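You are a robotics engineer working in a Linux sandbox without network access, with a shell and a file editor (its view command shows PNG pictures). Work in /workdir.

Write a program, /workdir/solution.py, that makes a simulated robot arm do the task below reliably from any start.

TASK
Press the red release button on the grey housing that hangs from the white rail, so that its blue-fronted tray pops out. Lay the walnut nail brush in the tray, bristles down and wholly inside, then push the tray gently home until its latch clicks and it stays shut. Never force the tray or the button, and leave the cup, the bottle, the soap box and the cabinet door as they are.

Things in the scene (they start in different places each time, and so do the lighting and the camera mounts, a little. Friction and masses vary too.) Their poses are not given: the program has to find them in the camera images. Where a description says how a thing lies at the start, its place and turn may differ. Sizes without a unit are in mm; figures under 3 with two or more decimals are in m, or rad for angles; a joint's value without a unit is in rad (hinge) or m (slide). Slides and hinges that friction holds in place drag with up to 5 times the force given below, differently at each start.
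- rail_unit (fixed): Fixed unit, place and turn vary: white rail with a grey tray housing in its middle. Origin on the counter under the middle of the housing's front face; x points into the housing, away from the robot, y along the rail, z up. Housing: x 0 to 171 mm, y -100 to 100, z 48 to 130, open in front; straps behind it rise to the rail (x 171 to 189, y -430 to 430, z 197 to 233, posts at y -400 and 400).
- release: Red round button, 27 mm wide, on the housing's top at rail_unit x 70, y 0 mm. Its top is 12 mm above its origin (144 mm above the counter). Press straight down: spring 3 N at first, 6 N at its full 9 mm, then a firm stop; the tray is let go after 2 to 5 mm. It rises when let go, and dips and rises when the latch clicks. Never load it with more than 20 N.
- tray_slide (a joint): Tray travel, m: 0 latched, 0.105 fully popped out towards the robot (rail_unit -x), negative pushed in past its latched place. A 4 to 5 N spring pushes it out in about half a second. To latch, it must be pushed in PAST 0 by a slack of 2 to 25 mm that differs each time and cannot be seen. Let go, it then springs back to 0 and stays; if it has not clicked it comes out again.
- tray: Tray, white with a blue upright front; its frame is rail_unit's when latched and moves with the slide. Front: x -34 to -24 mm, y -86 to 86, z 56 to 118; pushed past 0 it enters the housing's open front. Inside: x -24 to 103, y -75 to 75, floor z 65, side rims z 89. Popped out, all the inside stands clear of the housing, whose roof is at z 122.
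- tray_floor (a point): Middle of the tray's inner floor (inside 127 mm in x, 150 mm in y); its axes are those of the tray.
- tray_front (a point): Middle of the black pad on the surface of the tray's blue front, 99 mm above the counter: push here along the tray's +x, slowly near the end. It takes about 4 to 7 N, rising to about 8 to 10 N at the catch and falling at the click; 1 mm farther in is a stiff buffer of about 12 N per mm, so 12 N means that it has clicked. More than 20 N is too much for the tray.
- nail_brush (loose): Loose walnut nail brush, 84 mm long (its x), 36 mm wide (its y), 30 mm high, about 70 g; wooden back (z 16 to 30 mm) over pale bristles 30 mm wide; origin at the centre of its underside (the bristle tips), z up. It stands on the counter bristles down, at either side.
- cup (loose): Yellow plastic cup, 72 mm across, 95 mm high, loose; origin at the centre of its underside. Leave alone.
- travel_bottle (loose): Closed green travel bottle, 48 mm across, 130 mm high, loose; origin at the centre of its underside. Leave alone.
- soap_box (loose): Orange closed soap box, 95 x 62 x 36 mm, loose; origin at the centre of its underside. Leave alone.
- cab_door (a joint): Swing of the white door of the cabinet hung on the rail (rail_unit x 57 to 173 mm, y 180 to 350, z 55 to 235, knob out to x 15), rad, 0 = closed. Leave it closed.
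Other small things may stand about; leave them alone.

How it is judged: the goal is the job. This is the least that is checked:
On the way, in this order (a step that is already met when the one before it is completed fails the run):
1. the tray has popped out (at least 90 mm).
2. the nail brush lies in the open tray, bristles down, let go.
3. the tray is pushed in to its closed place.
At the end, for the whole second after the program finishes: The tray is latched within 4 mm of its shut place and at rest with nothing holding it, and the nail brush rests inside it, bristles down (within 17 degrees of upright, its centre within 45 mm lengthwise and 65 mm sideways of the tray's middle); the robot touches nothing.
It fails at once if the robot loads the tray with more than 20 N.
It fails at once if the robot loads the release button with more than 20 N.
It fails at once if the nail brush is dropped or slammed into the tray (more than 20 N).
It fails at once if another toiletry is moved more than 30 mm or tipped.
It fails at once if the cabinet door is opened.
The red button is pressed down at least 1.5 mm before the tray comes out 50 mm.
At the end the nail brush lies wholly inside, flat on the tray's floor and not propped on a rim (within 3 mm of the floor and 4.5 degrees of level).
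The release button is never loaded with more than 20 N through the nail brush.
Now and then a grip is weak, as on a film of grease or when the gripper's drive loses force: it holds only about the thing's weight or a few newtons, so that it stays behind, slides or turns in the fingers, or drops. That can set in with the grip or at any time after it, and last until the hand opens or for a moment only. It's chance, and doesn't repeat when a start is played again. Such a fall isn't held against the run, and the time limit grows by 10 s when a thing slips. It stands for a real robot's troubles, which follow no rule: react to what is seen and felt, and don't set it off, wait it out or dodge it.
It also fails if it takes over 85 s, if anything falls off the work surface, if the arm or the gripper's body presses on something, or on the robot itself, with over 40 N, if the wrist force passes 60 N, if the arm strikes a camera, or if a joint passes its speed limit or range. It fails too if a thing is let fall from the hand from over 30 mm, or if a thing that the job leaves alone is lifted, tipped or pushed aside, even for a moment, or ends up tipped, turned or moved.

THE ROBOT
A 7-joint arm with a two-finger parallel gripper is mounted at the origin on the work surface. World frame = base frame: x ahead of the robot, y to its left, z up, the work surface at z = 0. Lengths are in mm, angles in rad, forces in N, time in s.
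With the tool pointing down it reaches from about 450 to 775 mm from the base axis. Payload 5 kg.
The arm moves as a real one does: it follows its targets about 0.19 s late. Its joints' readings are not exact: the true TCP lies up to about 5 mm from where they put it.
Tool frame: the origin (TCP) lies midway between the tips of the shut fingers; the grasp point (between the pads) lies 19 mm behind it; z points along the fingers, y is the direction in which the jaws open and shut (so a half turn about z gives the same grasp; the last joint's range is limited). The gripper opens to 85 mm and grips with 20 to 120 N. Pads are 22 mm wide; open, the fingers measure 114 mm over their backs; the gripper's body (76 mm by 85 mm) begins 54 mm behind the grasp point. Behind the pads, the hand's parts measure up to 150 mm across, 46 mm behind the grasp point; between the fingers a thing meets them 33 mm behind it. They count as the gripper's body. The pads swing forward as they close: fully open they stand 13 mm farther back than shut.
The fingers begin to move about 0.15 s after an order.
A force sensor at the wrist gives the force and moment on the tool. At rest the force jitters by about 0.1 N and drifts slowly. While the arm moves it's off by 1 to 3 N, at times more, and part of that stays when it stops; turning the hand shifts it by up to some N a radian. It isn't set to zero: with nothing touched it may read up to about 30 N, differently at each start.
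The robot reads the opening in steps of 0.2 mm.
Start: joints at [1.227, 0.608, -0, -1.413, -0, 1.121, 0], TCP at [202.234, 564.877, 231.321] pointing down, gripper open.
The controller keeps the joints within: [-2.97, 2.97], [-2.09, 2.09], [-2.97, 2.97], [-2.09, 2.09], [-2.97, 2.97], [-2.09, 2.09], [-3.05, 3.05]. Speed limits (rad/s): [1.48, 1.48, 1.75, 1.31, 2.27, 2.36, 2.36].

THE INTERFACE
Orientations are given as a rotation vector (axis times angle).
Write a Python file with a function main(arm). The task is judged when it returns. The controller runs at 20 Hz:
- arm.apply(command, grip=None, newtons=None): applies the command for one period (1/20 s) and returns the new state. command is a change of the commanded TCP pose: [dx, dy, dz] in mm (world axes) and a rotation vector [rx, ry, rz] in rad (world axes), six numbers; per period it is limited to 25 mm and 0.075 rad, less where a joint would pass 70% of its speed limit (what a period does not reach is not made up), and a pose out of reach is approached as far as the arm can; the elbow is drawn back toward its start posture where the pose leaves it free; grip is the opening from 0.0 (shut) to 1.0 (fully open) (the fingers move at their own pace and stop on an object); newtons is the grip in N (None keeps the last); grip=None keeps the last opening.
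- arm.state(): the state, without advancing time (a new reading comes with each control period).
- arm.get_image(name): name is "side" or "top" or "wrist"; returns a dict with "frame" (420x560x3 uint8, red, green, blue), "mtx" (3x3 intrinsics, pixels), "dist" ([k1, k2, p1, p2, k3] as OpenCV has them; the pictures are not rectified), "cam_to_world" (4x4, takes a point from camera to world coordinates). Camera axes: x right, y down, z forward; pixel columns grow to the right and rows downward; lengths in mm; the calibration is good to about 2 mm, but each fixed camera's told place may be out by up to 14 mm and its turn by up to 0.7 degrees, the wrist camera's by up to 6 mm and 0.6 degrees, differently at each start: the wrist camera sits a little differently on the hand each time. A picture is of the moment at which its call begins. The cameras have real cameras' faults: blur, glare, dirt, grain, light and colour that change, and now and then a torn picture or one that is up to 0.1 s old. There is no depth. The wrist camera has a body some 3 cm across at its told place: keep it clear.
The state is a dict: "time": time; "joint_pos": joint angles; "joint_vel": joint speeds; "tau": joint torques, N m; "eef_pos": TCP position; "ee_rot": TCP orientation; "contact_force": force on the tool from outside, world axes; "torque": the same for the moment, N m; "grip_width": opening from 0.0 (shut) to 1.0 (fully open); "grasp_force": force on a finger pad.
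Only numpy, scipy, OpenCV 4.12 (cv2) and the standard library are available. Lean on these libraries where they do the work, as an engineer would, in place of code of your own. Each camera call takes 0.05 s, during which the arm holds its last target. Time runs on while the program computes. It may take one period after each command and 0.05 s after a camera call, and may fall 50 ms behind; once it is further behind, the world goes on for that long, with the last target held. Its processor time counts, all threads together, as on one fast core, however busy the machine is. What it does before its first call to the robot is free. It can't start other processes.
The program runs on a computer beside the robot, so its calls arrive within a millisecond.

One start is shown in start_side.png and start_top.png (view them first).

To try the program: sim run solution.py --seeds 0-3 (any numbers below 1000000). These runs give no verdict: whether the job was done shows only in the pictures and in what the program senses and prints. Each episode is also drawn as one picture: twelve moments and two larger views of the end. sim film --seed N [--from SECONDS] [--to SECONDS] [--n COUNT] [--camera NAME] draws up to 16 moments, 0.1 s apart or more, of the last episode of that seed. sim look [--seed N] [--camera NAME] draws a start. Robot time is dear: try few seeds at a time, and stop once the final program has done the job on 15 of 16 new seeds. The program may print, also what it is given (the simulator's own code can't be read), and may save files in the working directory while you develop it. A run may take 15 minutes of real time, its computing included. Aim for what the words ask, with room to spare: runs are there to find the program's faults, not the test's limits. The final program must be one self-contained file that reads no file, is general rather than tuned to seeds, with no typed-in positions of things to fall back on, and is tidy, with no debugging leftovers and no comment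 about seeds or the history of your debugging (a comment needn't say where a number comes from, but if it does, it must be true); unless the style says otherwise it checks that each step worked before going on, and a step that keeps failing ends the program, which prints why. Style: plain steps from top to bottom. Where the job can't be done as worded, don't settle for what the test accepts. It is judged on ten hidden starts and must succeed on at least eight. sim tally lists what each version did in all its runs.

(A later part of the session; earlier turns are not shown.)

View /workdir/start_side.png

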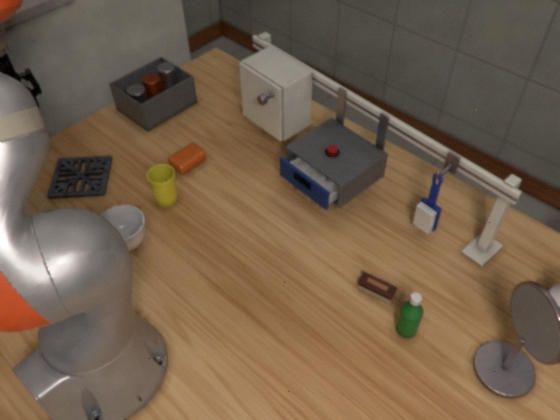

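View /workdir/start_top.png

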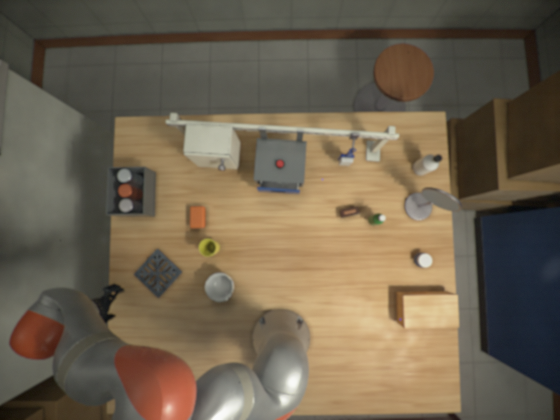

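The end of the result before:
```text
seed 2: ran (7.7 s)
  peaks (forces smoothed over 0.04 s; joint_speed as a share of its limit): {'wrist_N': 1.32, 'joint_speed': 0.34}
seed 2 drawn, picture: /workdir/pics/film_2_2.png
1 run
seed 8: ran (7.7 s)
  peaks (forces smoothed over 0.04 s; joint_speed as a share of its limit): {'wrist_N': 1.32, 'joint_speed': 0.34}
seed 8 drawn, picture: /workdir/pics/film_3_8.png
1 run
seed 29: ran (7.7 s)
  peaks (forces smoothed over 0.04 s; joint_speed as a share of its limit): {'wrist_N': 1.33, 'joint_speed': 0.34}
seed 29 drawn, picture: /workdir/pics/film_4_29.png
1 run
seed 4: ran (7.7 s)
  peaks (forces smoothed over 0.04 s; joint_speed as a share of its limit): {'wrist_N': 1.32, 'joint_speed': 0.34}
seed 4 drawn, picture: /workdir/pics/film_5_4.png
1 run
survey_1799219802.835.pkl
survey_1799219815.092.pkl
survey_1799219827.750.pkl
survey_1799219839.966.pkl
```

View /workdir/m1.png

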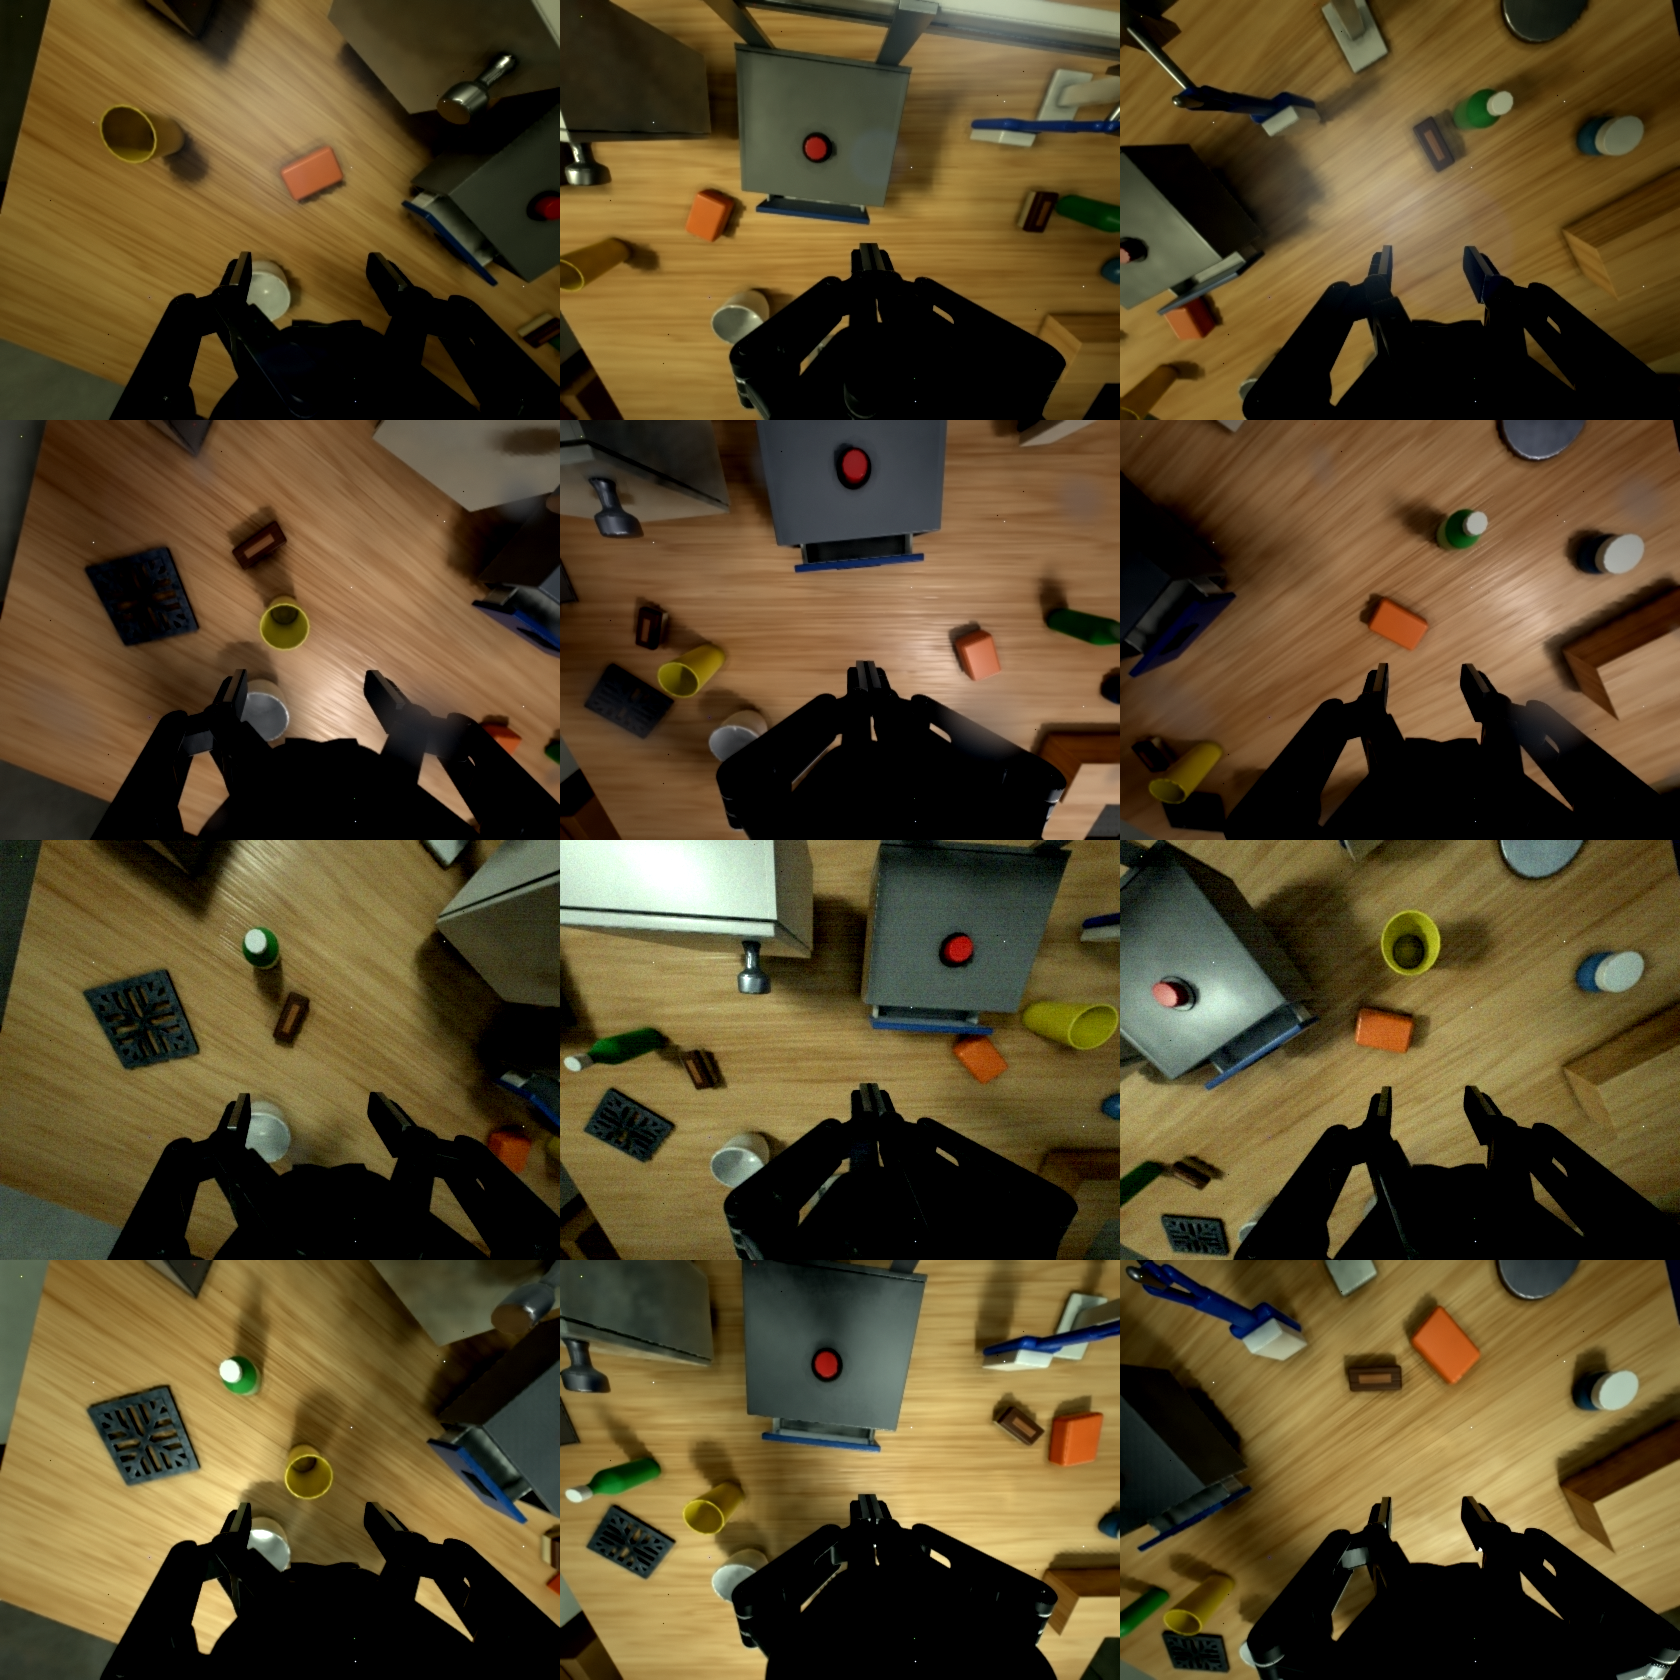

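```bash
cd /workdir; cat > an1.py <<'E'
import pickle,glob,cv2,numpy as np
from scipy.spatial.transform import Rotation as R
np.set_printoptions(precision=2,suppress=True,linewidth=170)
def project(im,P):
    T=np.array(im['cam_to_world']);c=(P-T[:3,3])@T[:3,:3]
    xy=c[...,:2]/c[...,2:];xy=xy*(1+im['dist'][0]*(xy**2).sum(-1,keepdims=True))
    K=im['mtx'];return xy*[K[0][0],K[1][1]]+[K[0][2],K[1][2]]
def ortho(im,z,x0,x1,y0,y1,res):
    X,Y=np.meshgrid(np.arange(x1,x0,-res),np.arange(y1,y0,-res),indexing='ij')
    uv=project(im,np.stack([X,Y,X*0+z],-1)).astype(np.float32)
    return cv2.remap(im['frame'][:,:,::-1],uv[...,0],uv[...,1],cv2.INTER_LINEAR)
if __name__=='__main__':
  rows=[]
  for f in sorted(glob.glob('data/survey*')):
    log,ims=pickle.load(open(f,'rb'))
    im=ims[2];s=im['state']
    T=np.eye(4);T[:3,:3]=R.from_rotvec(s['ee_rot']).as_matrix();T[:3,3]=s['eef_pos']
    print((np.linalg.inv(T)@im['cam_to_world'])[:3].ravel(),im['mtx'].ravel(),im['dist'])
    d={(i['name'],i['tag']):i for i in ims}
    rows.append(np.hstack([ortho(d['wrist','left'],30,300,700,100,550,1),ortho(d['wrist','mid'],130,420,820,-200,200,1),ortho(d['wrist','right'],30,300,700,-550,-100,1),ortho(d['top','start'],130,420,820,-200,200,1)]))
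  cv2.imwrite('m1.png',np.vstack(rows))
  for c,s in log[::3]: print(round(s['time'],2),c,s['eef_pos']-c,s['contact_force'],round(s['grip_width'],3),s['joint_pos'])
E
python3 an1.py
```

View /workdir/m1.png

```text
[  -0.     -0.95   -0.32   83.74    1.     -0.     -0.    -18.68    0.     -0.32    0.95 -143.14] [203.46   0.   281.89   0.   203.29 206.31   0.     0.     1.  ] [0. 0. 0. 0. 0.]
[  -0.     -0.95   -0.32   83.74    1.     -0.     -0.    -18.67    0.     -0.32    0.95 -143.14] [203.46   0.   281.89   0.   203.29 206.31   0.     0.     1.  ] [0. 0. 0. 0. 0.]
[  -0.     -0.95   -0.32   83.74    1.     -0.     -0.    -18.68    0.     -0.32    0.95 -143.15] [203.46   0.   281.89   0.   203.29 206.31   0.     0.     1.  ] [0. 0. 0. 0. 0.]
[  -0.     -0.95   -0.32   83.74    1.     -0.     -0.    -18.67    0.     -0.32    0.95 -143.15] [203.46   0.   281.89   0.   203.29 206.31   0.     0.     1.  ] [0. 0. 0. 0. 0.]
0.2 [202.78 564.21 231.32] [-0.55  0.67 -0.  ] [-14.49  -1.17  -4.52] 1.0 [ 1.23  0.61  0.   -1.41  0.    1.12  0.  ]
0.35 [210.56 554.75 231.27] [-7.28  8.81  0.03] [-15.16  -0.43  -4.46] 1.0 [ 1.23  0.61 -0.   -1.42  0.    1.12  0.  ]
0.5 [226.12 535.82 231.18] [-16.05  19.55   0.07] [-15.05  -0.02  -4.4 ] 1.0 [ 1.21  0.59 -0.01 -1.44  0.    1.11  0.  ]
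0.65 [247.66 509.62 231.05] [-23.47  28.87   0.13] [-15.01  -0.36  -4.26] 1.0 [ 1.19  0.57 -0.02 -1.47  0.01  1.1   0.  ]
0.8 [273.39 478.32 230.89] [-28.85  35.82   0.2 ] [-14.3   -0.27  -3.43] 1.0 [ 1.15  0.54 -0.04 -1.52  0.02  1.08  0.  ]
0.95 [301.52 444.11 230.72] [-32.12  40.19   0.25] [-14.51  -0.36  -5.58] 1.0 [ 1.11  0.51 -0.06 -1.57  0.03  1.06  0.  ]
1.1 [330.24 409.18 230.54] [-33.3   41.89   0.27] [-14.31   0.06  -3.69] 1.0 [ 1.05  0.48 -0.08 -1.62  0.04  1.04 -0.  ]
1.25 [357.77 375.7  230.38] [-32.44  40.94   0.25] [-14.4   -0.1   -4.57] 1.0 [ 0.99  0.46 -0.11 -1.65  0.06  1.03 -0.01]
1.4 [382.3  345.85 230.23] [-29.55  37.32   0.21] [-14.05  -0.51  -5.45] 1.0 [ 0.93  0.45 -0.13 -1.68  0.07  1.02 -0.02]
1.55 [402.05 321.84 230.11] [-24.55  31.09   0.21] [-14.5   -0.68  -4.83] 1.0 [ 0.87  0.44 -0.15 -1.69  0.08  1.02 -0.03]
1.7 [415.21 305.82 230.03] [-17.52  22.09   0.12] [-14.45  -0.52  -4.81] 1.0 [ 0.82  0.44 -0.17 -1.7   0.08  1.02 -0.04]
1.85 [420. 300. 230.] [-8.3  10.47  0.07] [-13.69  -0.05  -4.49] 1.0 [ 0.78  0.44 -0.18 -1.7   0.09  1.02 -0.05]
2.0 [420. 300. 230.] [-1.91  2.43  0.01] [-14.17  -0.23  -4.23] 1.0 [ 0.76  0.44 -0.17 -1.69  0.09  1.02 -0.05]
2.15 [420. 300. 230.] [-0.37  0.49  0.  ] [-14.96   0.67  -4.43] 1.0 [ 0.75  0.44 -0.17 -1.69  0.08  1.02 -0.05]
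2.35 [420.31 299.08 230.09] [-0.35  0.96 -0.09] [-14.97   0.64  -4.39] 1.0 [ 0.74  0.44 -0.16 -1.69  0.08  1.02 -0.04]
2.5 [424.57 286.3  231.37] [-3.99 11.9  -1.2 ] [-14.98   1.23  -4.72] 0.935 [ 0.73  0.44 -0.15 -1.7   0.08  1.02 -0.04]
2.65 [432.99 261.02 233.9 ] [-8.7  26.12 -2.66] [-15.28   1.53  -3.84] 0.692 [ 0.71  0.43 -0.15 -1.7   0.07  1.01 -0.04]
2.8 [444.5  226.49 237.35] [-12.38  38.02  -3.79] [-15.81   1.26  -4.57] 0.423 [ 0.68  0.41 -0.16 -1.72  0.08  1.01 -0.04]
2.95 [458.01 185.98 241.4 ] [-14.85  46.32  -4.6 ] [-15.15   2.72  -4.13] 0.145 [ 0.63  0.4  -0.18 -1.74  0.08  1.02 -0.05]
3.1 [472.42 142.74 245.73] [-16.05  50.81  -5.02] [-15.48   1.43  -4.63] 0.0 [ 0.56  0.39 -0.21 -1.74  0.09  1.02 -0.06]
3.25 [486.65 100.06 249.99] [-16.11  51.38  -5.11] [-14.21   1.89  -4.96] 0.0 [ 0.49  0.38 -0.23 -1.74  0.1   1.03 -0.07]
3.4 [499.61  61.18 253.88] [-14.98  48.01  -4.77] [-13.65   1.48  -4.03] 0.0 [ 0.42  0.38 -0.25 -1.73  0.11  1.04 -0.09]
3.55 [510.21  29.36 257.06] [-12.67  40.68  -4.04] [-14.2    0.95  -4.25] 0.0 [ 0.35  0.39 -0.27 -1.71  0.12  1.06 -0.1 ]
3.7 [517.37   7.88 259.21] [-9.16 29.35 -2.91] [-14.28   0.98  -4.18] 0.0 [ 0.29  0.4  -0.28 -1.69  0.12  1.07 -0.1 ]
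3.85 [520.   0. 260.] [-4.35 14.04 -1.39] [-14.22   0.63  -4.13] 0.0 [ 0.25  0.41 -0.29 -1.66  0.13  1.08 -0.1 ]
4.0 [520.   0. 260.] [-1.    3.24 -0.33] [-14.23   0.69  -4.67] 0.0 [ 0.22  0.42 -0.28 -1.65  0.13  1.09 -0.1 ]
4.15 [520.   0. 260.] [-0.19  0.63 -0.08] [-14.46   1.46  -4.35] 0.0 [ 0.21  0.42 -0.27 -1.65  0.12  1.09 -0.1 ]
4.45 [519.69  -0.92 259.91] [0.3  0.93 0.08] [-14.32   1.75  -4.34] 0.0 [ 0.19  0.42 -0.25 -1.65  0.11  1.09 -0.09]
4.6 [515.43 -13.7  258.63] [ 3.97 11.91  1.17] [-14.1    2.9   -4.62] 0.069 [ 0.18  0.41 -0.24 -1.65  0.11  1.09 -0.09]
4.75 [507.01 -38.98 256.1 ] [ 8.78 26.05  2.58] [-13.43   2.51  -3.81] 0.331 [ 0.16  0.41 -0.24 -1.66  0.11  1.08 -0.09]
4.9 [495.5  -73.51 252.65] [12.93 37.85  3.78] [-13.3    3.12  -4.36] 0.593 [ 0.12  0.4  -0.24 -1.68  0.11  1.07 -0.09]
5.05 [ 481.99 -114.02  248.6 ] [15.94 45.95  4.62] [-13.57   3.79  -5.07] 0.65 [ 0.07  0.39 -0.26 -1.71  0.11  1.06 -0.09]
5.2 [ 467.58 -157.26  244.27] [17.64 50.29  5.06] [-13.91   2.46  -5.33] 0.65 [ 0.    0.38 -0.28 -1.73  0.12  1.04 -0.1 ]
5.35 [ 453.35 -199.94  240.01] [18.   50.79  5.14] [-14.84   2.14  -4.96] 0.65 [-0.07  0.38 -0.3  -1.74  0.13  1.03 -0.12]
5.5 [ 440.39 -238.82  236.12] [16.83 47.43  4.77] [-13.65   2.22  -4.76] 0.65 [-0.15  0.39 -0.32 -1.74  0.14  1.03 -0.13]
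5.65 [ 429.79 -270.64  232.94] [14.26 40.18  4.05] [-13.42   2.52  -4.46] 0.65 [-0.22  0.41 -0.33 -1.74  0.15  1.02 -0.14]
5.8 [ 422.63 -292.12  230.79] [10.26 29.01  2.94] [-13.18   1.77  -3.66] 0.65 [-0.29  0.43 -0.34 -1.72  0.16  1.02 -0.15]
5.95 [ 420. -300.  230.] [ 4.94 13.9   1.4 ] [-13.81   1.16  -4.97] 0.65 [-0.34  0.44 -0.33 -1.7   0.17  1.02 -0.15]
6.1 [ 420. -300.  230.] [1.14 3.19 0.33] [-13.47   2.2   -4.5 ] 0.65 [-0.37  0.45 -0.32 -1.7   0.16  1.02 -0.15]
6.25 [ 420. -300.  230.] [0.22 0.63 0.05] [-13.19   2.54  -4.16] 0.65 [-0.38  0.45 -0.31 -1.69  0.16  1.02 -0.15]
```

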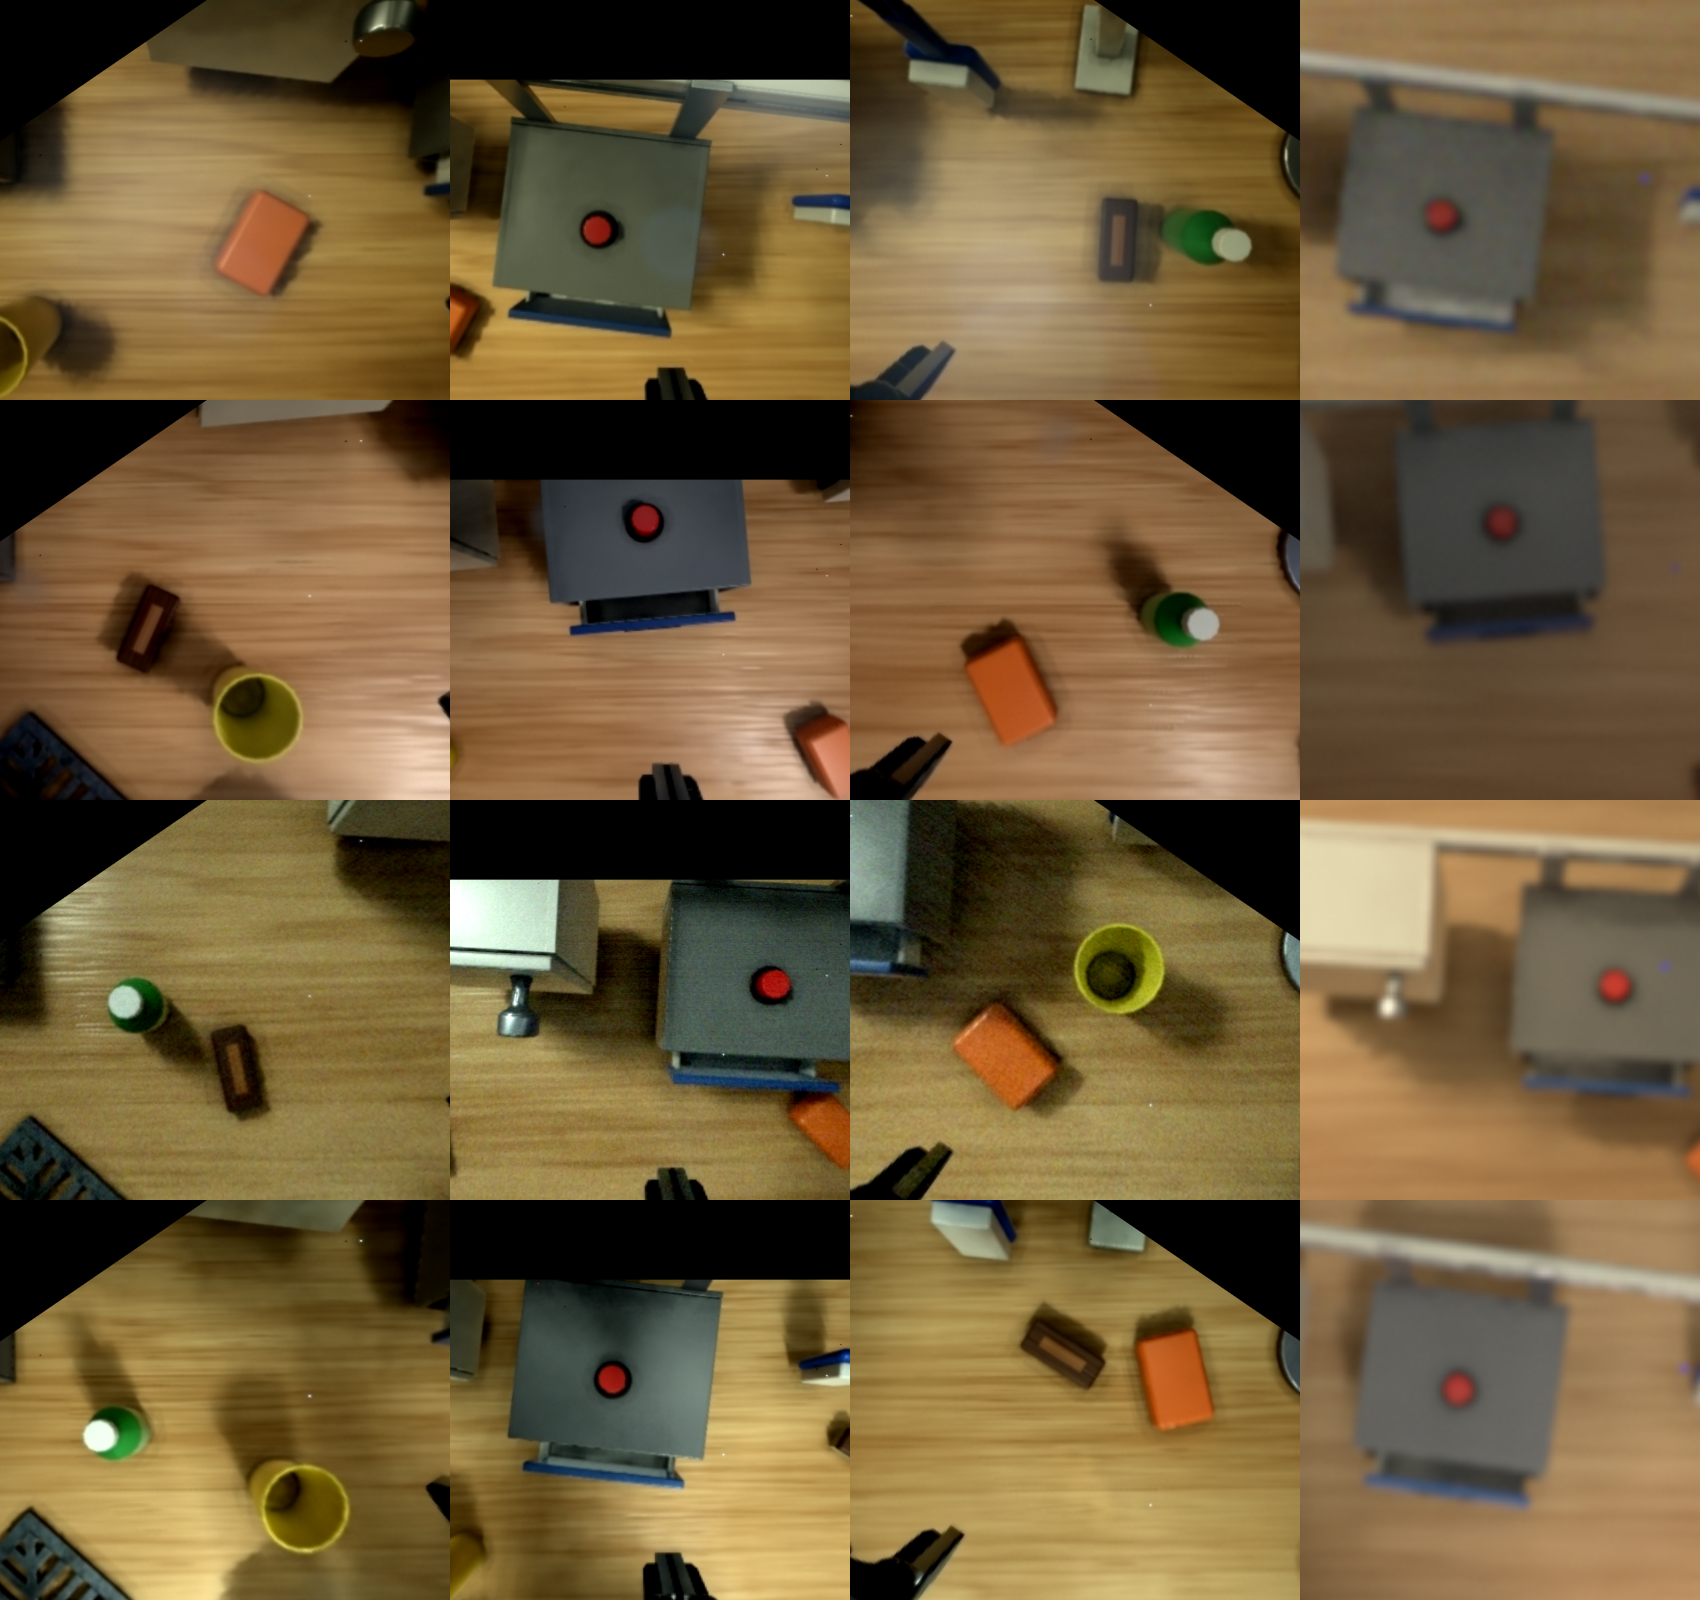

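```bash
cd /workdir; for s in $(seq 6 45); do sim look --seed $s --camera top >/dev/null; done; ls pics | grep look | wc -l; cat > an2.py <<'E'
from an1 import *
fs=sorted(glob.glob('data/survey*'))
rows=[];r2=[]
for f in fs:
    log,ims=pickle.load(open(f,'rb'))
    d={(i['name'],i['tag']):i for i in ims}
    row=[]
    for k in [('wrist','left'),('wrist','mid'),('wrist','right')]:
        L=np.log(cv2.GaussianBlur(d[k]['frame'].astype(np.float32),(0,0),1)+12)
        a=L[...,0]-L[...,1];b=L[...,2]-L[...,1]
        a-=np.median(a[:240]);b-=np.median(b[:240])
        row.append(np.vstack([np.clip(128+a[:300]*200,0,255),np.clip(128+b[:300]*120,0,255)]))
    rows.append(np.hstack(row))
cv2.imwrite('m1.png',cv2.resize(np.vstack(rows),None,fx=.75,fy=.75).astype(np.uint8))
log,ims=pickle.load(open(fs[3],'rb'));d={(i['name'],i['tag']):i for i in ims}
a=ortho(d['wrist','right'],30,490,610,-380,-250,.25)
log,ims=pickle.load(open(fs[1],'rb'));d={(i['name'],i['tag']):i for i in ims}
b=ortho(d['wrist','left'],30,410,530,330,460,.25)
cv2.imwrite('m2.png',np.hstack([a,b]))
E
python3 an2.py
```

View /workdir/m1.png

View /workdir/m2.png

```text
77
```

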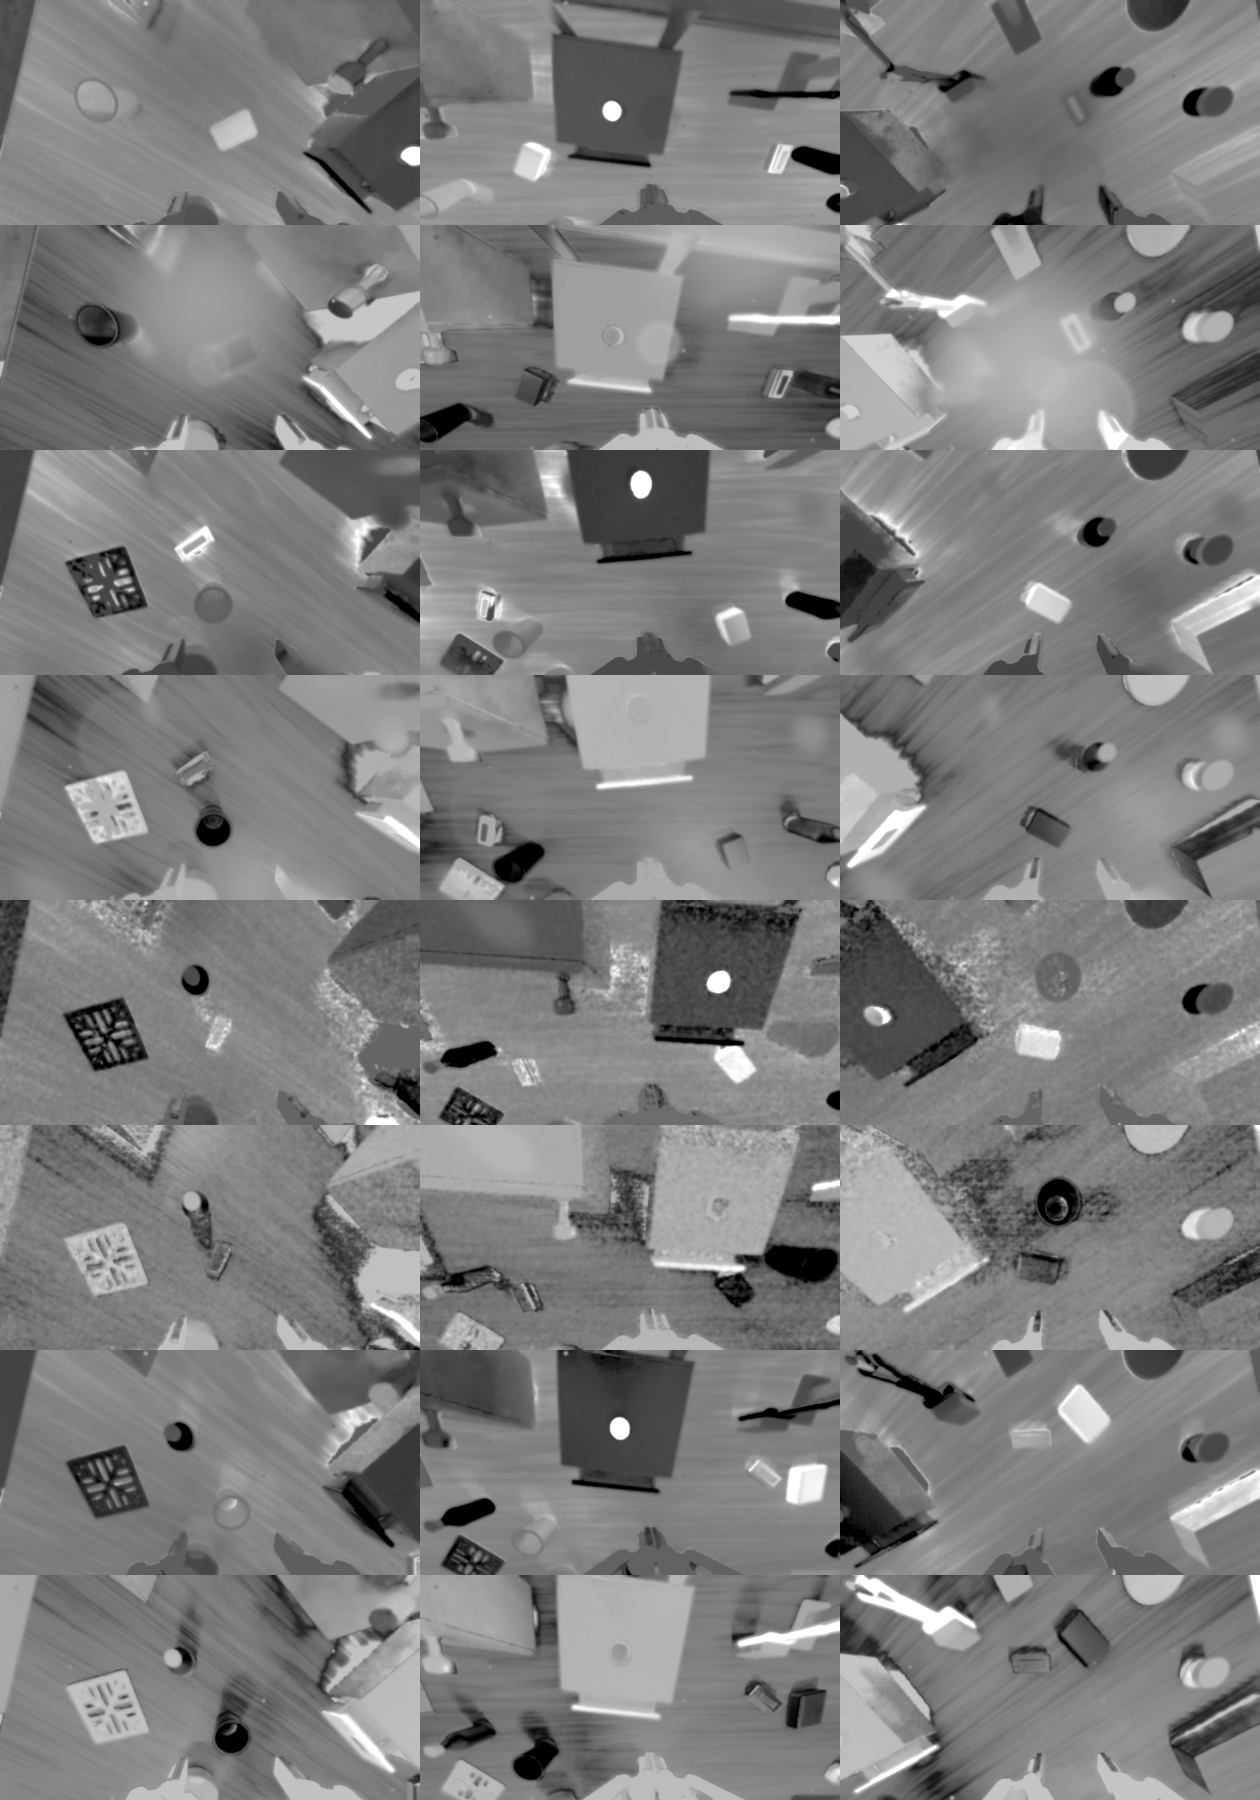

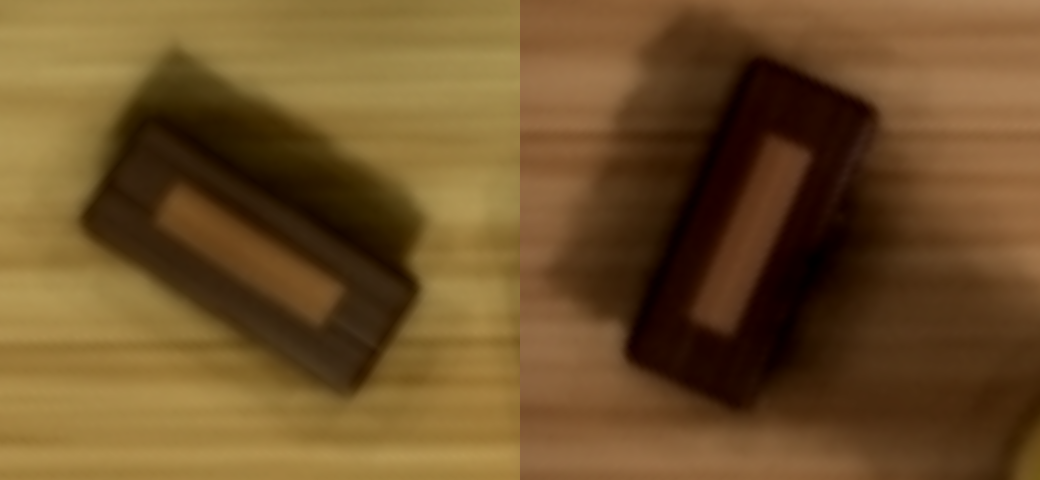

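```bash
cd /workdir; cat > solution.py <<'E'
"""Pop the tray out, lay the nail brush in it and push the tray home.

Lengths are in mm, angles in rad, forces in N. A thing's pose is (x, y, yaw).
A hand pose is (x, y, z, yaw, lean): yaw is the heading of the hand's camera
side, lean tips the hand from the vertical towards that side.
"""
import itertools

import cv2
import numpy as np
from scipy import ndimage
from scipy.optimize import least_squares
from scipy.spatial.transform import Rotation

# The robot.
PERIOD = 0.05
FULL_OPENING = 85.0
SHOULDER = np.array([0.0, 0.0, 360.0])
WRIST_TO_TCP = 299.0
WRIST_REACH = (424.0, 790.0)    # from the shoulder, with the elbow well in range
WRIST_TURN = 2.5                # largest yaw of the hand relative to the arm
CAMERA_OFFSET = (84.0, 19.0)    # wrist camera: ahead of and left of the TCP
PAD_HALF_WIDTH = 11.0

# The rail unit, in its own frame.
HOUSING_TOP = 130.0
BUTTON_X, BUTTON_TOP = 70.0, 144.0
FRONT_X, FRONT_TOP = -34.0, 118.0
TRAY_MIDDLE_X, TRAY_FLOOR = 39.5, 65.0
TRAY_HALF = np.array([63.5, 75.0])

# The brush.
BRUSH_HALF = np.array([42.0, 18.0])
INLAY_HALF = np.array([25.0, 6.0])
BRUSH_TOP, BRUSH_BACK_MIDDLE = 30.0, 23.0

# How the job is done.
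LOOK_HEIGHT = 255.0             # TCP above everything on the rail
CARRY_HEIGHT = 160.0            # held brush above the bottle
GRASP_OPENING = 56.0
GRASP_DEPTH = 13.0              # TCP beyond the middle of the brush's back
GRIP_FORCE = 60.0
SAFE_GAP = 14.0                 # between the hand and things left alone
GOOD_MATCH = 0.62
TRIES = 3

# Boxes that enclose the hand at GRASP_OPENING, in the tool frame, as
# (x from, x to, half size in y, distance behind the TCP from, to).
HAND_BOXES = [(-11, 11, 43, 1, 36), (-14, 14, 52, 36, 48), (-20, 20, 43, 40, 73),
              (-14, 14, 62, 48, 70), (-14, 14, 70, 70, 115), (-38, 38, 43, 73, 175),
              (38, 104, 39, 123, 165), (-55, 55, 55, 175, 225), (-85, 85, 85, 225, 300)]


class Failed(Exception):
    """A step could not be done."""


# ------------------------------------------------------------------ geometry

def wrap(angle, period=2 * np.pi):
    return (angle + period / 2) % period - period / 2


def turn(yaw):
    return np.array([[np.cos(yaw), -np.sin(yaw)], [np.sin(yaw), np.cos(yaw)]])


def to_world(pose, points):
    """Points (x, y[, z]) of a thing's frame in world coordinates."""
    points = np.array(points, float)
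    points[..., :2] = points[..., :2] @ turn(pose[2]).T + pose[:2]
    return points


def to_local(pose, points):
    return (np.asarray(points)[..., :2] - pose[:2]) @ turn(pose[2])


def hand_rotation(hand):
    return Rotation.from_euler("ZYX", [hand[3], hand[4], np.pi])


def at_height(hand, z):
    return np.r_[hand[:2], z, hand[3:]]


def wrist_distance(hand):
    wrist = hand[:3] - hand_rotation(hand).apply([0, 0, WRIST_TO_TCP])
    return np.linalg.norm(wrist - SHOULDER)


def reachable(hand):
    return (WRIST_REACH[0] <= wrist_distance(hand) <= WRIST_REACH[1]
            and abs(hand[3] - np.arctan2(hand[1], hand[0])) < WRIST_TURN)


def leaned_into_reach(hand):
    """The pose, leaning outwards if it is too near the base for an upright hand."""
    hand = np.array(hand, float)
    while wrist_distance(hand) < WRIST_REACH[0] and hand[4] < 0.5:
        hand[4] += 0.005
    return hand


def hand_over(xy, yaw):
    """The hand pose that puts the wrist camera above a point."""
    tcp = np.asarray(xy) - turn(yaw) @ CAMERA_OFFSET
    return leaned_into_reach([*tcp, LOOK_HEIGHT, yaw, 0])


# -------------------------------------------------------------------- motion

class Robot:
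    """Keeps track of the commanded hand pose and moves it."""

    def __init__(self, arm):
        self.arm = arm
        self.state = arm.state()
        self.target = self.measured()

    def measured(self):
        yaw, lean, _ = Rotation.from_rotvec(self.state["ee_rot"]).as_euler("ZYX")
        return np.r_[self.state["eef_pos"], yaw, lean]

    def opening(self):
        return self.state["grip_width"] * FULL_OPENING

    def step(self, hand):
        """Command a pose for one period and return the force felt."""
        spin = hand_rotation(hand) * hand_rotation(self.target).inv()
        self.state = self.arm.apply(np.r_[hand[:3] - self.target[:3], spin.as_rotvec()])
        self.target = np.array(hand, float)
        return np.array(self.state["contact_force"])

    def wait(self, seconds):
        """Hold still and return the mean force felt."""
        return np.mean([self.step(self.target) for _ in range(round(seconds / PERIOD))], axis=0)

    def set_opening(self, opening):
        self.state = self.arm.apply(np.zeros(6), grip=opening / FULL_OPENING, newtons=GRIP_FORCE)

    def move(self, hand, speed=320.0, stop_if=lambda: False):
        """Glide to a pose; False if stop_if ended the move early."""
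        start, change = self.target, np.asarray(hand) - self.target
        distance = np.linalg.norm(change[:3])
        seconds = max(1.5 * distance / speed, np.sqrt(distance / 250),
                      1.5 * np.linalg.norm(change[3:]) / 1.2, 0.2)
        for t in np.linspace(0, 1, int(seconds / PERIOD) + 2)[1:]:
            self.step(start + change * (3 * t ** 2 - 2 * t ** 3))
            if stop_if():
                return False
        return True

    def settle(self):
        """Wait for the arm to arrive, and make up any motion the controller cut short."""
        goal = self.target
        for _ in range(TRIES):
            self.wait(0.35)
            error = self.measured() - goal
            if np.linalg.norm(error[:3]) < 2 and np.abs(wrap(error[3:])).max() < 0.015:
                return
            self.wait(0.3)
            self.target = np.r_[self.measured()[:3], goal[3:] + wrap(self.measured()[3:] - goal[3:])]
            self.move(goal)
        raise Failed(f"the arm does not reach {np.round(goal, 2)}")

    def lower_until_touch(self, lowest, speed, force):
        """Go straight down; return the height at which the force was met, or None."""
        zero = self.wait(0.15)
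        while self.target[2] > lowest:
            felt = self.step(at_height(self.target, self.target[2] - speed * PERIOD)) - zero
            if felt[2] > force:
                height = self.measured()[2]
                self.step(at_height(self.target, height))
                return height
        return None


# -------------------------------------------------------------------- vision

class View:
    """An undistorted picture, the median of three, and where it was taken from."""

    def __init__(self, arm, name, mount_error=(0, 0, 0)):
        shots = [arm.get_image(name) for _ in range(3)]
        a, b, c = (shot["frame"] for shot in shots)
        frame = np.maximum(np.minimum(a, b), np.minimum(np.maximum(a, b), c))
        self.fixed = name != "wrist"
        self.mtx = np.array(shots[-1]["mtx"], float)
        self.to_world = np.array(shots[-1]["cam_to_world"], float)
        self.mount_error = np.array(mount_error, float)
        frame = cv2.undistort(frame, self.mtx, np.array(shots[-1]["dist"], float))
        self.rgb = cv2.GaussianBlur(frame.astype(np.float32), (0, 0), 0.7)
        red, green, blue = cv2.split(np.log(self.rgb + 12))
        self.light = (red + green) / 2
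        self.red, self.blue = red - green, blue - green

    def projection(self):
        matrix = np.linalg.inv(self.to_world)[:3]
        matrix[:, 3] -= self.mount_error
        return self.mtx @ matrix

    def project(self, points):
        matrix = self.projection()
        pixels = points @ matrix[:, :3].T + matrix[:, 3]
        return pixels[..., :2] / pixels[..., 2:]

    def plan(self, image, pose, z, half, scale):
        """The image as a map of the level z around a pose: columns along its x, rows along its y."""
        cells = np.round(np.asarray(half) / scale).astype(int)
        cell_to_world = np.zeros((4, 3))
        cell_to_world[:2, :2] = turn(pose[2]) * scale
        cell_to_world[:, 2] = [*to_world(pose, -cells * scale), z, 1]
        return cv2.warpPerspective(image, self.projection() @ cell_to_world, tuple(2 * cells + 1),
                                   flags=cv2.INTER_LINEAR | cv2.WARP_INVERSE_MAP)


def cell_grid(half, scale):
    """Local x and y of the cells of View.plan."""
    nx, ny = np.round(np.asarray(half) / scale).astype(int)
    return np.meshgrid(np.arange(-nx, nx + 1) * scale, np.arange(-ny, ny + 1) * scale)


def best_match(view, image, template, z, centre, radius, yaws, scale):
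    """(score, pose) of the best fit of a template on the level z, within radius of centre."""
    half = np.array(template.shape[1::-1]) // 2 * scale + radius
    best = (-1.0, None)
    for yaw in yaws:
        pose = np.r_[centre[:2], yaw]
        scores = cv2.matchTemplate(view.plan(image, pose, z, half, scale), template, cv2.TM_CCOEFF_NORMED)
        _, score, _, cell = cv2.minMaxLoc(scores)
        if score > best[0]:
            offset = (np.array(cell) - np.array(scores.shape[::-1]) // 2) * scale
            best = (score, np.r_[to_world(pose, offset), yaw])
    return best


def outline(corners, z, spacing):
    """Pairs of close points along a chain of edges."""
    pairs = []
    for a, b in itertools.pairwise(np.array(corners, float)):
        length = np.linalg.norm(b - a)
        for s in np.linspace(2, length - 3, max(2, int(length / spacing))):
            pairs.append([[*(a + (b - a) * t / length), z] for t in (s, s + 1)])
    return np.array(pairs)


def rectangle(half):
    return np.array([[1, 1], [-1, 1], [-1, -1], [1, -1], [1, 1]]) * half


def fit_edges(views, pose, edges, fit_mount=False):
    """Refine a pose, and optionally the camera's mount error, on the pictures' edges.

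    Returns the pose and the share of the edge points that lie on an edge.
    """
    def pixels(params):
        if fit_mount:
            for view in views:
                view.mount_error = params[3:]
        return np.array([view.project(to_world(params, edges)) for view in views])

    def misfit(params):
        across = ((pixels(params)[:, :, 0] - found) * normals).sum(-1)
        return np.r_[across.ravel(), params[3:] / 10]

    params = np.r_[pose, views[0].mount_error] if fit_mount else np.array(pose)
    for reach in (7, 4, 2.5) if fit_mount else (2.5, 2):
        pairs = pixels(params)
        normals = (pairs[:, :, 1] - pairs[:, :, 0]) @ turn(np.pi / 2)
        normals /= np.linalg.norm(normals, axis=-1, keepdims=True)
        offsets = np.arange(-reach, reach + 0.1, 0.25)
        lines = pairs[:, :, :1] + normals[:, :, None] * offsets[:, None]
        profiles = np.array([cv2.remap(view.rgb, line.astype(np.float32), None, cv2.INTER_LINEAR,
                                       borderMode=cv2.BORDER_REPLICATE)
                             for view, line in zip(views, lines)])
        slope = np.linalg.norm(ndimage.gaussian_filter1d(profiles, 2, axis=2, order=1), axis=-1)
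        found = pairs[:, :, 0] + normals * offsets[slope.argmax(-1)][..., None]
        params = least_squares(misfit, params, loss="cauchy", f_scale=reach / 5, x_scale="jac").x
    return params[:3], np.mean(np.abs(misfit(params)) < 1)


def match_housing(view, centre, radius, yaws, scale):
    """Find the grey housing, red button and blue front by how warm their colours are."""
    x, y = cell_grid((125, 115), scale)
    x = x + BUTTON_X
    template = np.ones(x.shape, np.float32)
    template[(x > 0) & (x < 171) & (abs(y) < 100)] = 0
    template[(x > -24) & (x <= 0) & (abs(y) < 78)] = 0
    template[(x > FRONT_X) & (x <= -22) & (abs(y) < 86)] = -1
    template[np.hypot(x - BUTTON_X, y) < 14] = 2
    score, button = best_match(view, view.red - view.blue, template, HOUSING_TOP, centre, radius, yaws, scale)
    return score, np.r_[to_world(button, [-BUTTON_X, 0]), button[2]]


def housing_edges():
    roof = outline(rectangle([85.5, 100]) + [85.5, 0], HOUSING_TOP, 10)
    angles = np.linspace(0, 2 * np.pi, 24, endpoint=False)[:, None] + [0, 0.01]
    button = np.stack([BUTTON_X + 13.5 * np.cos(angles), 13.5 * np.sin(angles),
                       np.full(angles.shape, BUTTON_TOP)], axis=-1)
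    return np.concatenate([roof, button])


def tray_travel(view, unit):
    """How far the tray stands out, from the outer edge of its blue front."""
    half, scale, middle = (90, 78), 0.5, -80
    strip = view.plan(view.blue - view.red, np.r_[to_world(unit, [middle, 0]), unit[2]], FRONT_TOP, half, scale)
    blueness = ndimage.gaussian_filter1d(np.median(strip, axis=0), 1.5)
    peak = blueness.argmax()
    outside = np.median(blueness[:max(1, peak - 30)])
    if blueness[peak] - outside < 0.3:
        raise Failed("the tray's blue front cannot be seen")
    edge = np.flatnonzero(blueness[:peak] < (blueness[peak] + outside) / 2)[-1]
    return FRONT_X - (middle - half[0] + edge * scale)


def match_brush(view, floor, centre, radius):
    """(score, pose) of the dark back with its pale inlay, for a brush standing on floor."""
    def template(scale):
        x, y = np.abs(cell_grid(BRUSH_HALF + 6, scale))
        back, inlay = (np.clip((hx - x) / scale + 0.5, 0, 1) * np.clip((hy - y) / scale + 0.5, 0, 1)
                       for hx, hy in (BRUSH_HALF, INLAY_HALF))
        shade = (1 - back + 0.8 * inlay).astype(np.float32)
        return cv2.GaussianBlur(shade, (0, 0), (4.5 if view.fixed else 1.5) / scale)

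    z = floor + BRUSH_TOP
    _, pose = best_match(view, view.light, template(3), z, centre, radius, np.arange(0, np.pi, np.pi / 18), 3)
    return best_match(view, view.light, template(1), z, pose, 8, pose[2] + np.linspace(-0.12, 0.12, 9), 1)


def colour_mask(view, colour):
    """How strongly each pixel stands out from the counter around it in a colour, 0 to 1."""
    def contrast(image):
        small = cv2.resize(image, (35, 26), interpolation=cv2.INTER_AREA)
        return image - cv2.resize(ndimage.median_filter(small, 7), image.shape[::-1])

    red, blue = contrast(view.red), contrast(view.blue)
    if colour == "green":
        strength = np.minimum(-red - 0.15, 1.5 * (-red - blue))
    elif colour == "yellow":
        strength = np.minimum(-blue - 0.1, -blue - 1.5 * red) - 3 * np.maximum(-red - 0.3, 0)
    else:
        strength = 2 * np.minimum(red - 0.08, contrast(view.light) + 0.6)
    return np.clip(strength / 0.5, 0, 1).astype(np.float32)


def find_toiletry(views, unit, colour, slices):
    """Where a stack of discs (z, radius) best fills a colour in all the views together."""
    half, scale = (330, 560), 3
    total = 0
    for view in views:
        mask = colour_mask(view, colour)
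        filled = 0
        for z, radius in slices:
            disc = (np.hypot(*cell_grid((radius, radius), scale)) <= radius).astype(np.float32)
            filled += cv2.filter2D(view.plan(mask, unit, z, half, scale), -1, disc / disc.sum())
        # A fixed camera's calibration only tells the neighbourhood.
        total += ndimage.maximum_filter(filled, 15) if view.fixed else filled
    cell = np.unravel_index(total.argmax(), total.shape)
    return to_world(unit, [grid[cell] for grid in cell_grid(half, scale)])
E
cat > t1.py <<'E'
import pickle,glob,time,cv2,numpy as np
from solution import *
np.set_printoptions(precision=2,suppress=True,linewidth=170)
class Fake:
    def __init__(s,im): s.im=im
    def get_image(s,n): return s.im
def V(im): return View(Fake(im),im['name'])
if __name__=='__main__':
  for f in sorted(glob.glob('data/survey*')):
    log,ims=pickle.load(open(f,'rb'))
    d={(i['name'],i['tag']):V(i) for i in ims}
    print(f)
    for k in [('top','start'),('side','start'),('wrist','mid')]:
        t=time.process_time();sc,u=match_housing(d[k],[620,0],250,np.arange(-.5,.51,.05),4);print(k,sc,u,time.process_time()-t)
    t=time.process_time();u,q=fit_edges([d['wrist','mid']],u,housing_edges(),True);print(u,q,d['wrist','mid'].mount_error,time.process_time()-t, tray_travel(d['wrist','mid'],u))
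    for k,v in d.items():
        if k[1]=='mid' and k[0]!='wrist':continue
        t=time.process_time();print(k,*match_brush(v,0,[500,0],520),time.process_time()-t)
    for c,sl in [('green',[(5,24),(45,24),(85,24)]),('yellow',[(5,28),(50,32),(95,36)]),('orange',[(36,40)])]:
        t=time.process_time()
        print(c,[find_toiletry([d[k] for k in ks],u,c,sl) for ks in [[('top','start')],[('side','start')],[('wrist','mid')],[('wrist','left'),('wrist','right')],list(d)]],time.process_time()-t)
  ims0={i['name']:i for i in ims[:2]}
  for name,ids in [('top',list(range(8,14))+list(range(38,78))),('side',list(range(1,7))+list(range(14,38)))]:
    tiles=[]
    for s,i in enumerate(ids):
        im=dict(ims0[name]);fr=cv2.imread(f'pics/look_{i}.png');im['frame']=fr[:,:,::-1].copy();v=V(im)
        sc,u=match_housing(v,[620,0],250,np.arange(-.5,.51,.05),4); sb,b=match_brush(v,0,u,480)
        fr=v.rgb[:,:,::-1].astype(np.uint8).copy()
        for p in v.project(to_world(u,housing_edges()))[:,0]: cv2.circle(fr,p.astype(int),1,(0,255,0))
        cv2.circle(fr,v.project(np.r_[b[:2],30]).astype(int),18,(255,0,255))
        for c,sl in [('green',[(5,24),(45,24),(85,24)]),('yellow',[(5,28),(50,32),(95,36)]),('orange',[(36,40)])]:
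            p=find_toiletry([v],u,c,sl);cv2.circle(fr,v.project(np.r_[p,30]).astype(int),14,{'g':(0,255,0),'y':(0,255,255),'o':(0,0,255)}[c[0]])
        fr=fr[110:290,130:430].copy() if name=='top' else cv2.resize(fr[80:380,80:500],(380,270))
        cv2.putText(fr,f'{s} {sc:.2f} {sb:.2f} {u[0]:.0f} {u[1]:.0f}',(0,14),0,.5,(255,255,255));tiles.append(fr)
    n=6 if name=='top' else 5
    while len(tiles)%n: tiles.append(tiles[0]*0)
    cv2.imwrite(f'm_{name}.png',np.vstack([np.hstack(tiles[i:i+n]) for i in range(0,len(tiles),n)]))
E
python3 t1.py
```

View /workdir/m_top.png

View /workdir/m_side.png

```text
data/survey_1799219802.835.pkl
('top', 'start') 0.8651101589202881 [531.47  70.02  -0.15] 0.015554927000000163
('side', 'start') 0.6077881455421448 [532.86  73.06  -0.1 ] 0.014012356000000059
('wrist', 'mid') 0.998563826084137 [845.25  41.03  -0.5 ] 0.012345984999999837
[839.68  43.27  -0.51] 0.5148514851485149 [ 0.   -0.85  3.82] 0.060140572999999975 77.0
('side', 'start') 0.0 [  -9.02 -482.9     1.45] 0.07048256200000003
('top', 'start') 0.81584632396698 [ 471.06 -365.06   -0.06] 0.06922381100000008
('wrist', 'start') 0.1424071192741394 [ 725.1  -141.98   -0.12] 0.07215189100000008
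('wrist', 'left') 0.25681164860725403 [588.6  586.06   0.49] 0.07043675800000004
('wrist', 'mid') 0.0 [780.94 500.27   0.23] 0.078801648
('wrist', 'right') 0.20425336062908173 [744.18 144.13   0.23] 0.07352663500000012
green [array([ 462.49, -388.17]), array([ 499.09, -408.77]), array([ 480.79, -398.47]), array([ 459.88, -386.69]), array([ 488.63, -402.88])] 0.20438253900000003
yellow [array([676.15, 186.99]), array([584.5 , 262.69]), array([ 614.75, -105.51]), array([655.94, -87.39]), array([416.71, -35.32])] 0.2208343319999997
orange [array([908.7 , 600.02]), array([826.21, 288.41]), array([738.34,   3.93]), array([447.09, -73.08]), array([720.24, 100.19])] 0.1416655859999998
data/survey_1799219815.092.pkl
('top', 'start') 0.8469564914703369 [618.81  -8.16   0.1 ] 0.016808405999999998
('side', 'start') 0.5094250440597534 [571.39 -39.71   0.15] 0.015252646000000425
('wrist', 'mid') 0.998563826084137 [868.26  83.16  -0.5 ] 0.016452126999999983
[867.88  84.94  -0.51] 0.4752475247524752 [ 0.   -0.36  1.09] 0.027769171000000092 120.0
('side', 'start') 0.2615808844566345 [  49.46 -267.11    2.91] 0.07347666599999991
('top', 'start') 0.6974018812179565 [619.97  28.     1.6 ] 0.06623797699999967
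('wrist', 'start') 0.2784908413887024 [711.   1.   0.] 0.07056959800000007
('wrist', 'left') 0.0 [670.82 483.02   0.05] 0.0741163600000001
('wrist', 'mid') 0.6386721730232239 [ 488.78 -410.91    1.25] 0.07170171600000019
('wrist', 'right') 0.12880021333694458 [543.75 477.31   0.09] 0.07560514899999982
green [array([711.8, 351.9]), array([ 773.12, -419.48]), array([ 501.07, -352.32]), array([ 482.77, -342.01]), array([ 493.22, -347.9 ])] 0.20972797900000018
yellow [array([ 907.62, -144.03]), array([ 857.26, -184.53]), array([689.14, 164.96]), array([ 644.84, -133.75]), array([660.36, 126.08])] 0.22349198500000034
orange [array([ 382.96, -268.58]), array([ 372.99, -280.17]), array([ 415.65, -259.44]), array([ 419.74, -258.3 ]), array([ 418.27, -260.92])] 0.12542919700000033
data/survey_1799219827.750.pkl
('top', 'start') 0.8899174928665161 [ 560.47 -109.16   -0.05] 0.013369914999999732
('side', 'start') 0.4822426736354828 [770. 240.  -0.] 0.013066235000000148
('wrist', 'mid') 1.0 [847.32 185.29  -0.35] 0.012875455000000091
Traceback (most recent call last):
  File "/workdir/t1.py", line 15, in <module>
    t=time.process_time();u,q=fit_edges([d['wrist','mid']],u,housing_edges(),True);print(u,q,d['wrist','mid'].mount_error,time.process_time()-t, tray_travel(d['wrist','mid'],u))
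                                                                                                                                                 ~~~~~~~~~~~^^^^^^^^^^^^^^^^^^^^
  File "/workdir/solution.py", line 312, in tray_travel
    raise Failed("the tray's blue front cannot be seen")
solution.Failed: the tray's blue front cannot be seen
```

```text
The path /workdir/m_top.png does not exist. Please provide a valid path.
```

```text
The path /workdir/m_side.png does not exist. Please provide a valid path.
```

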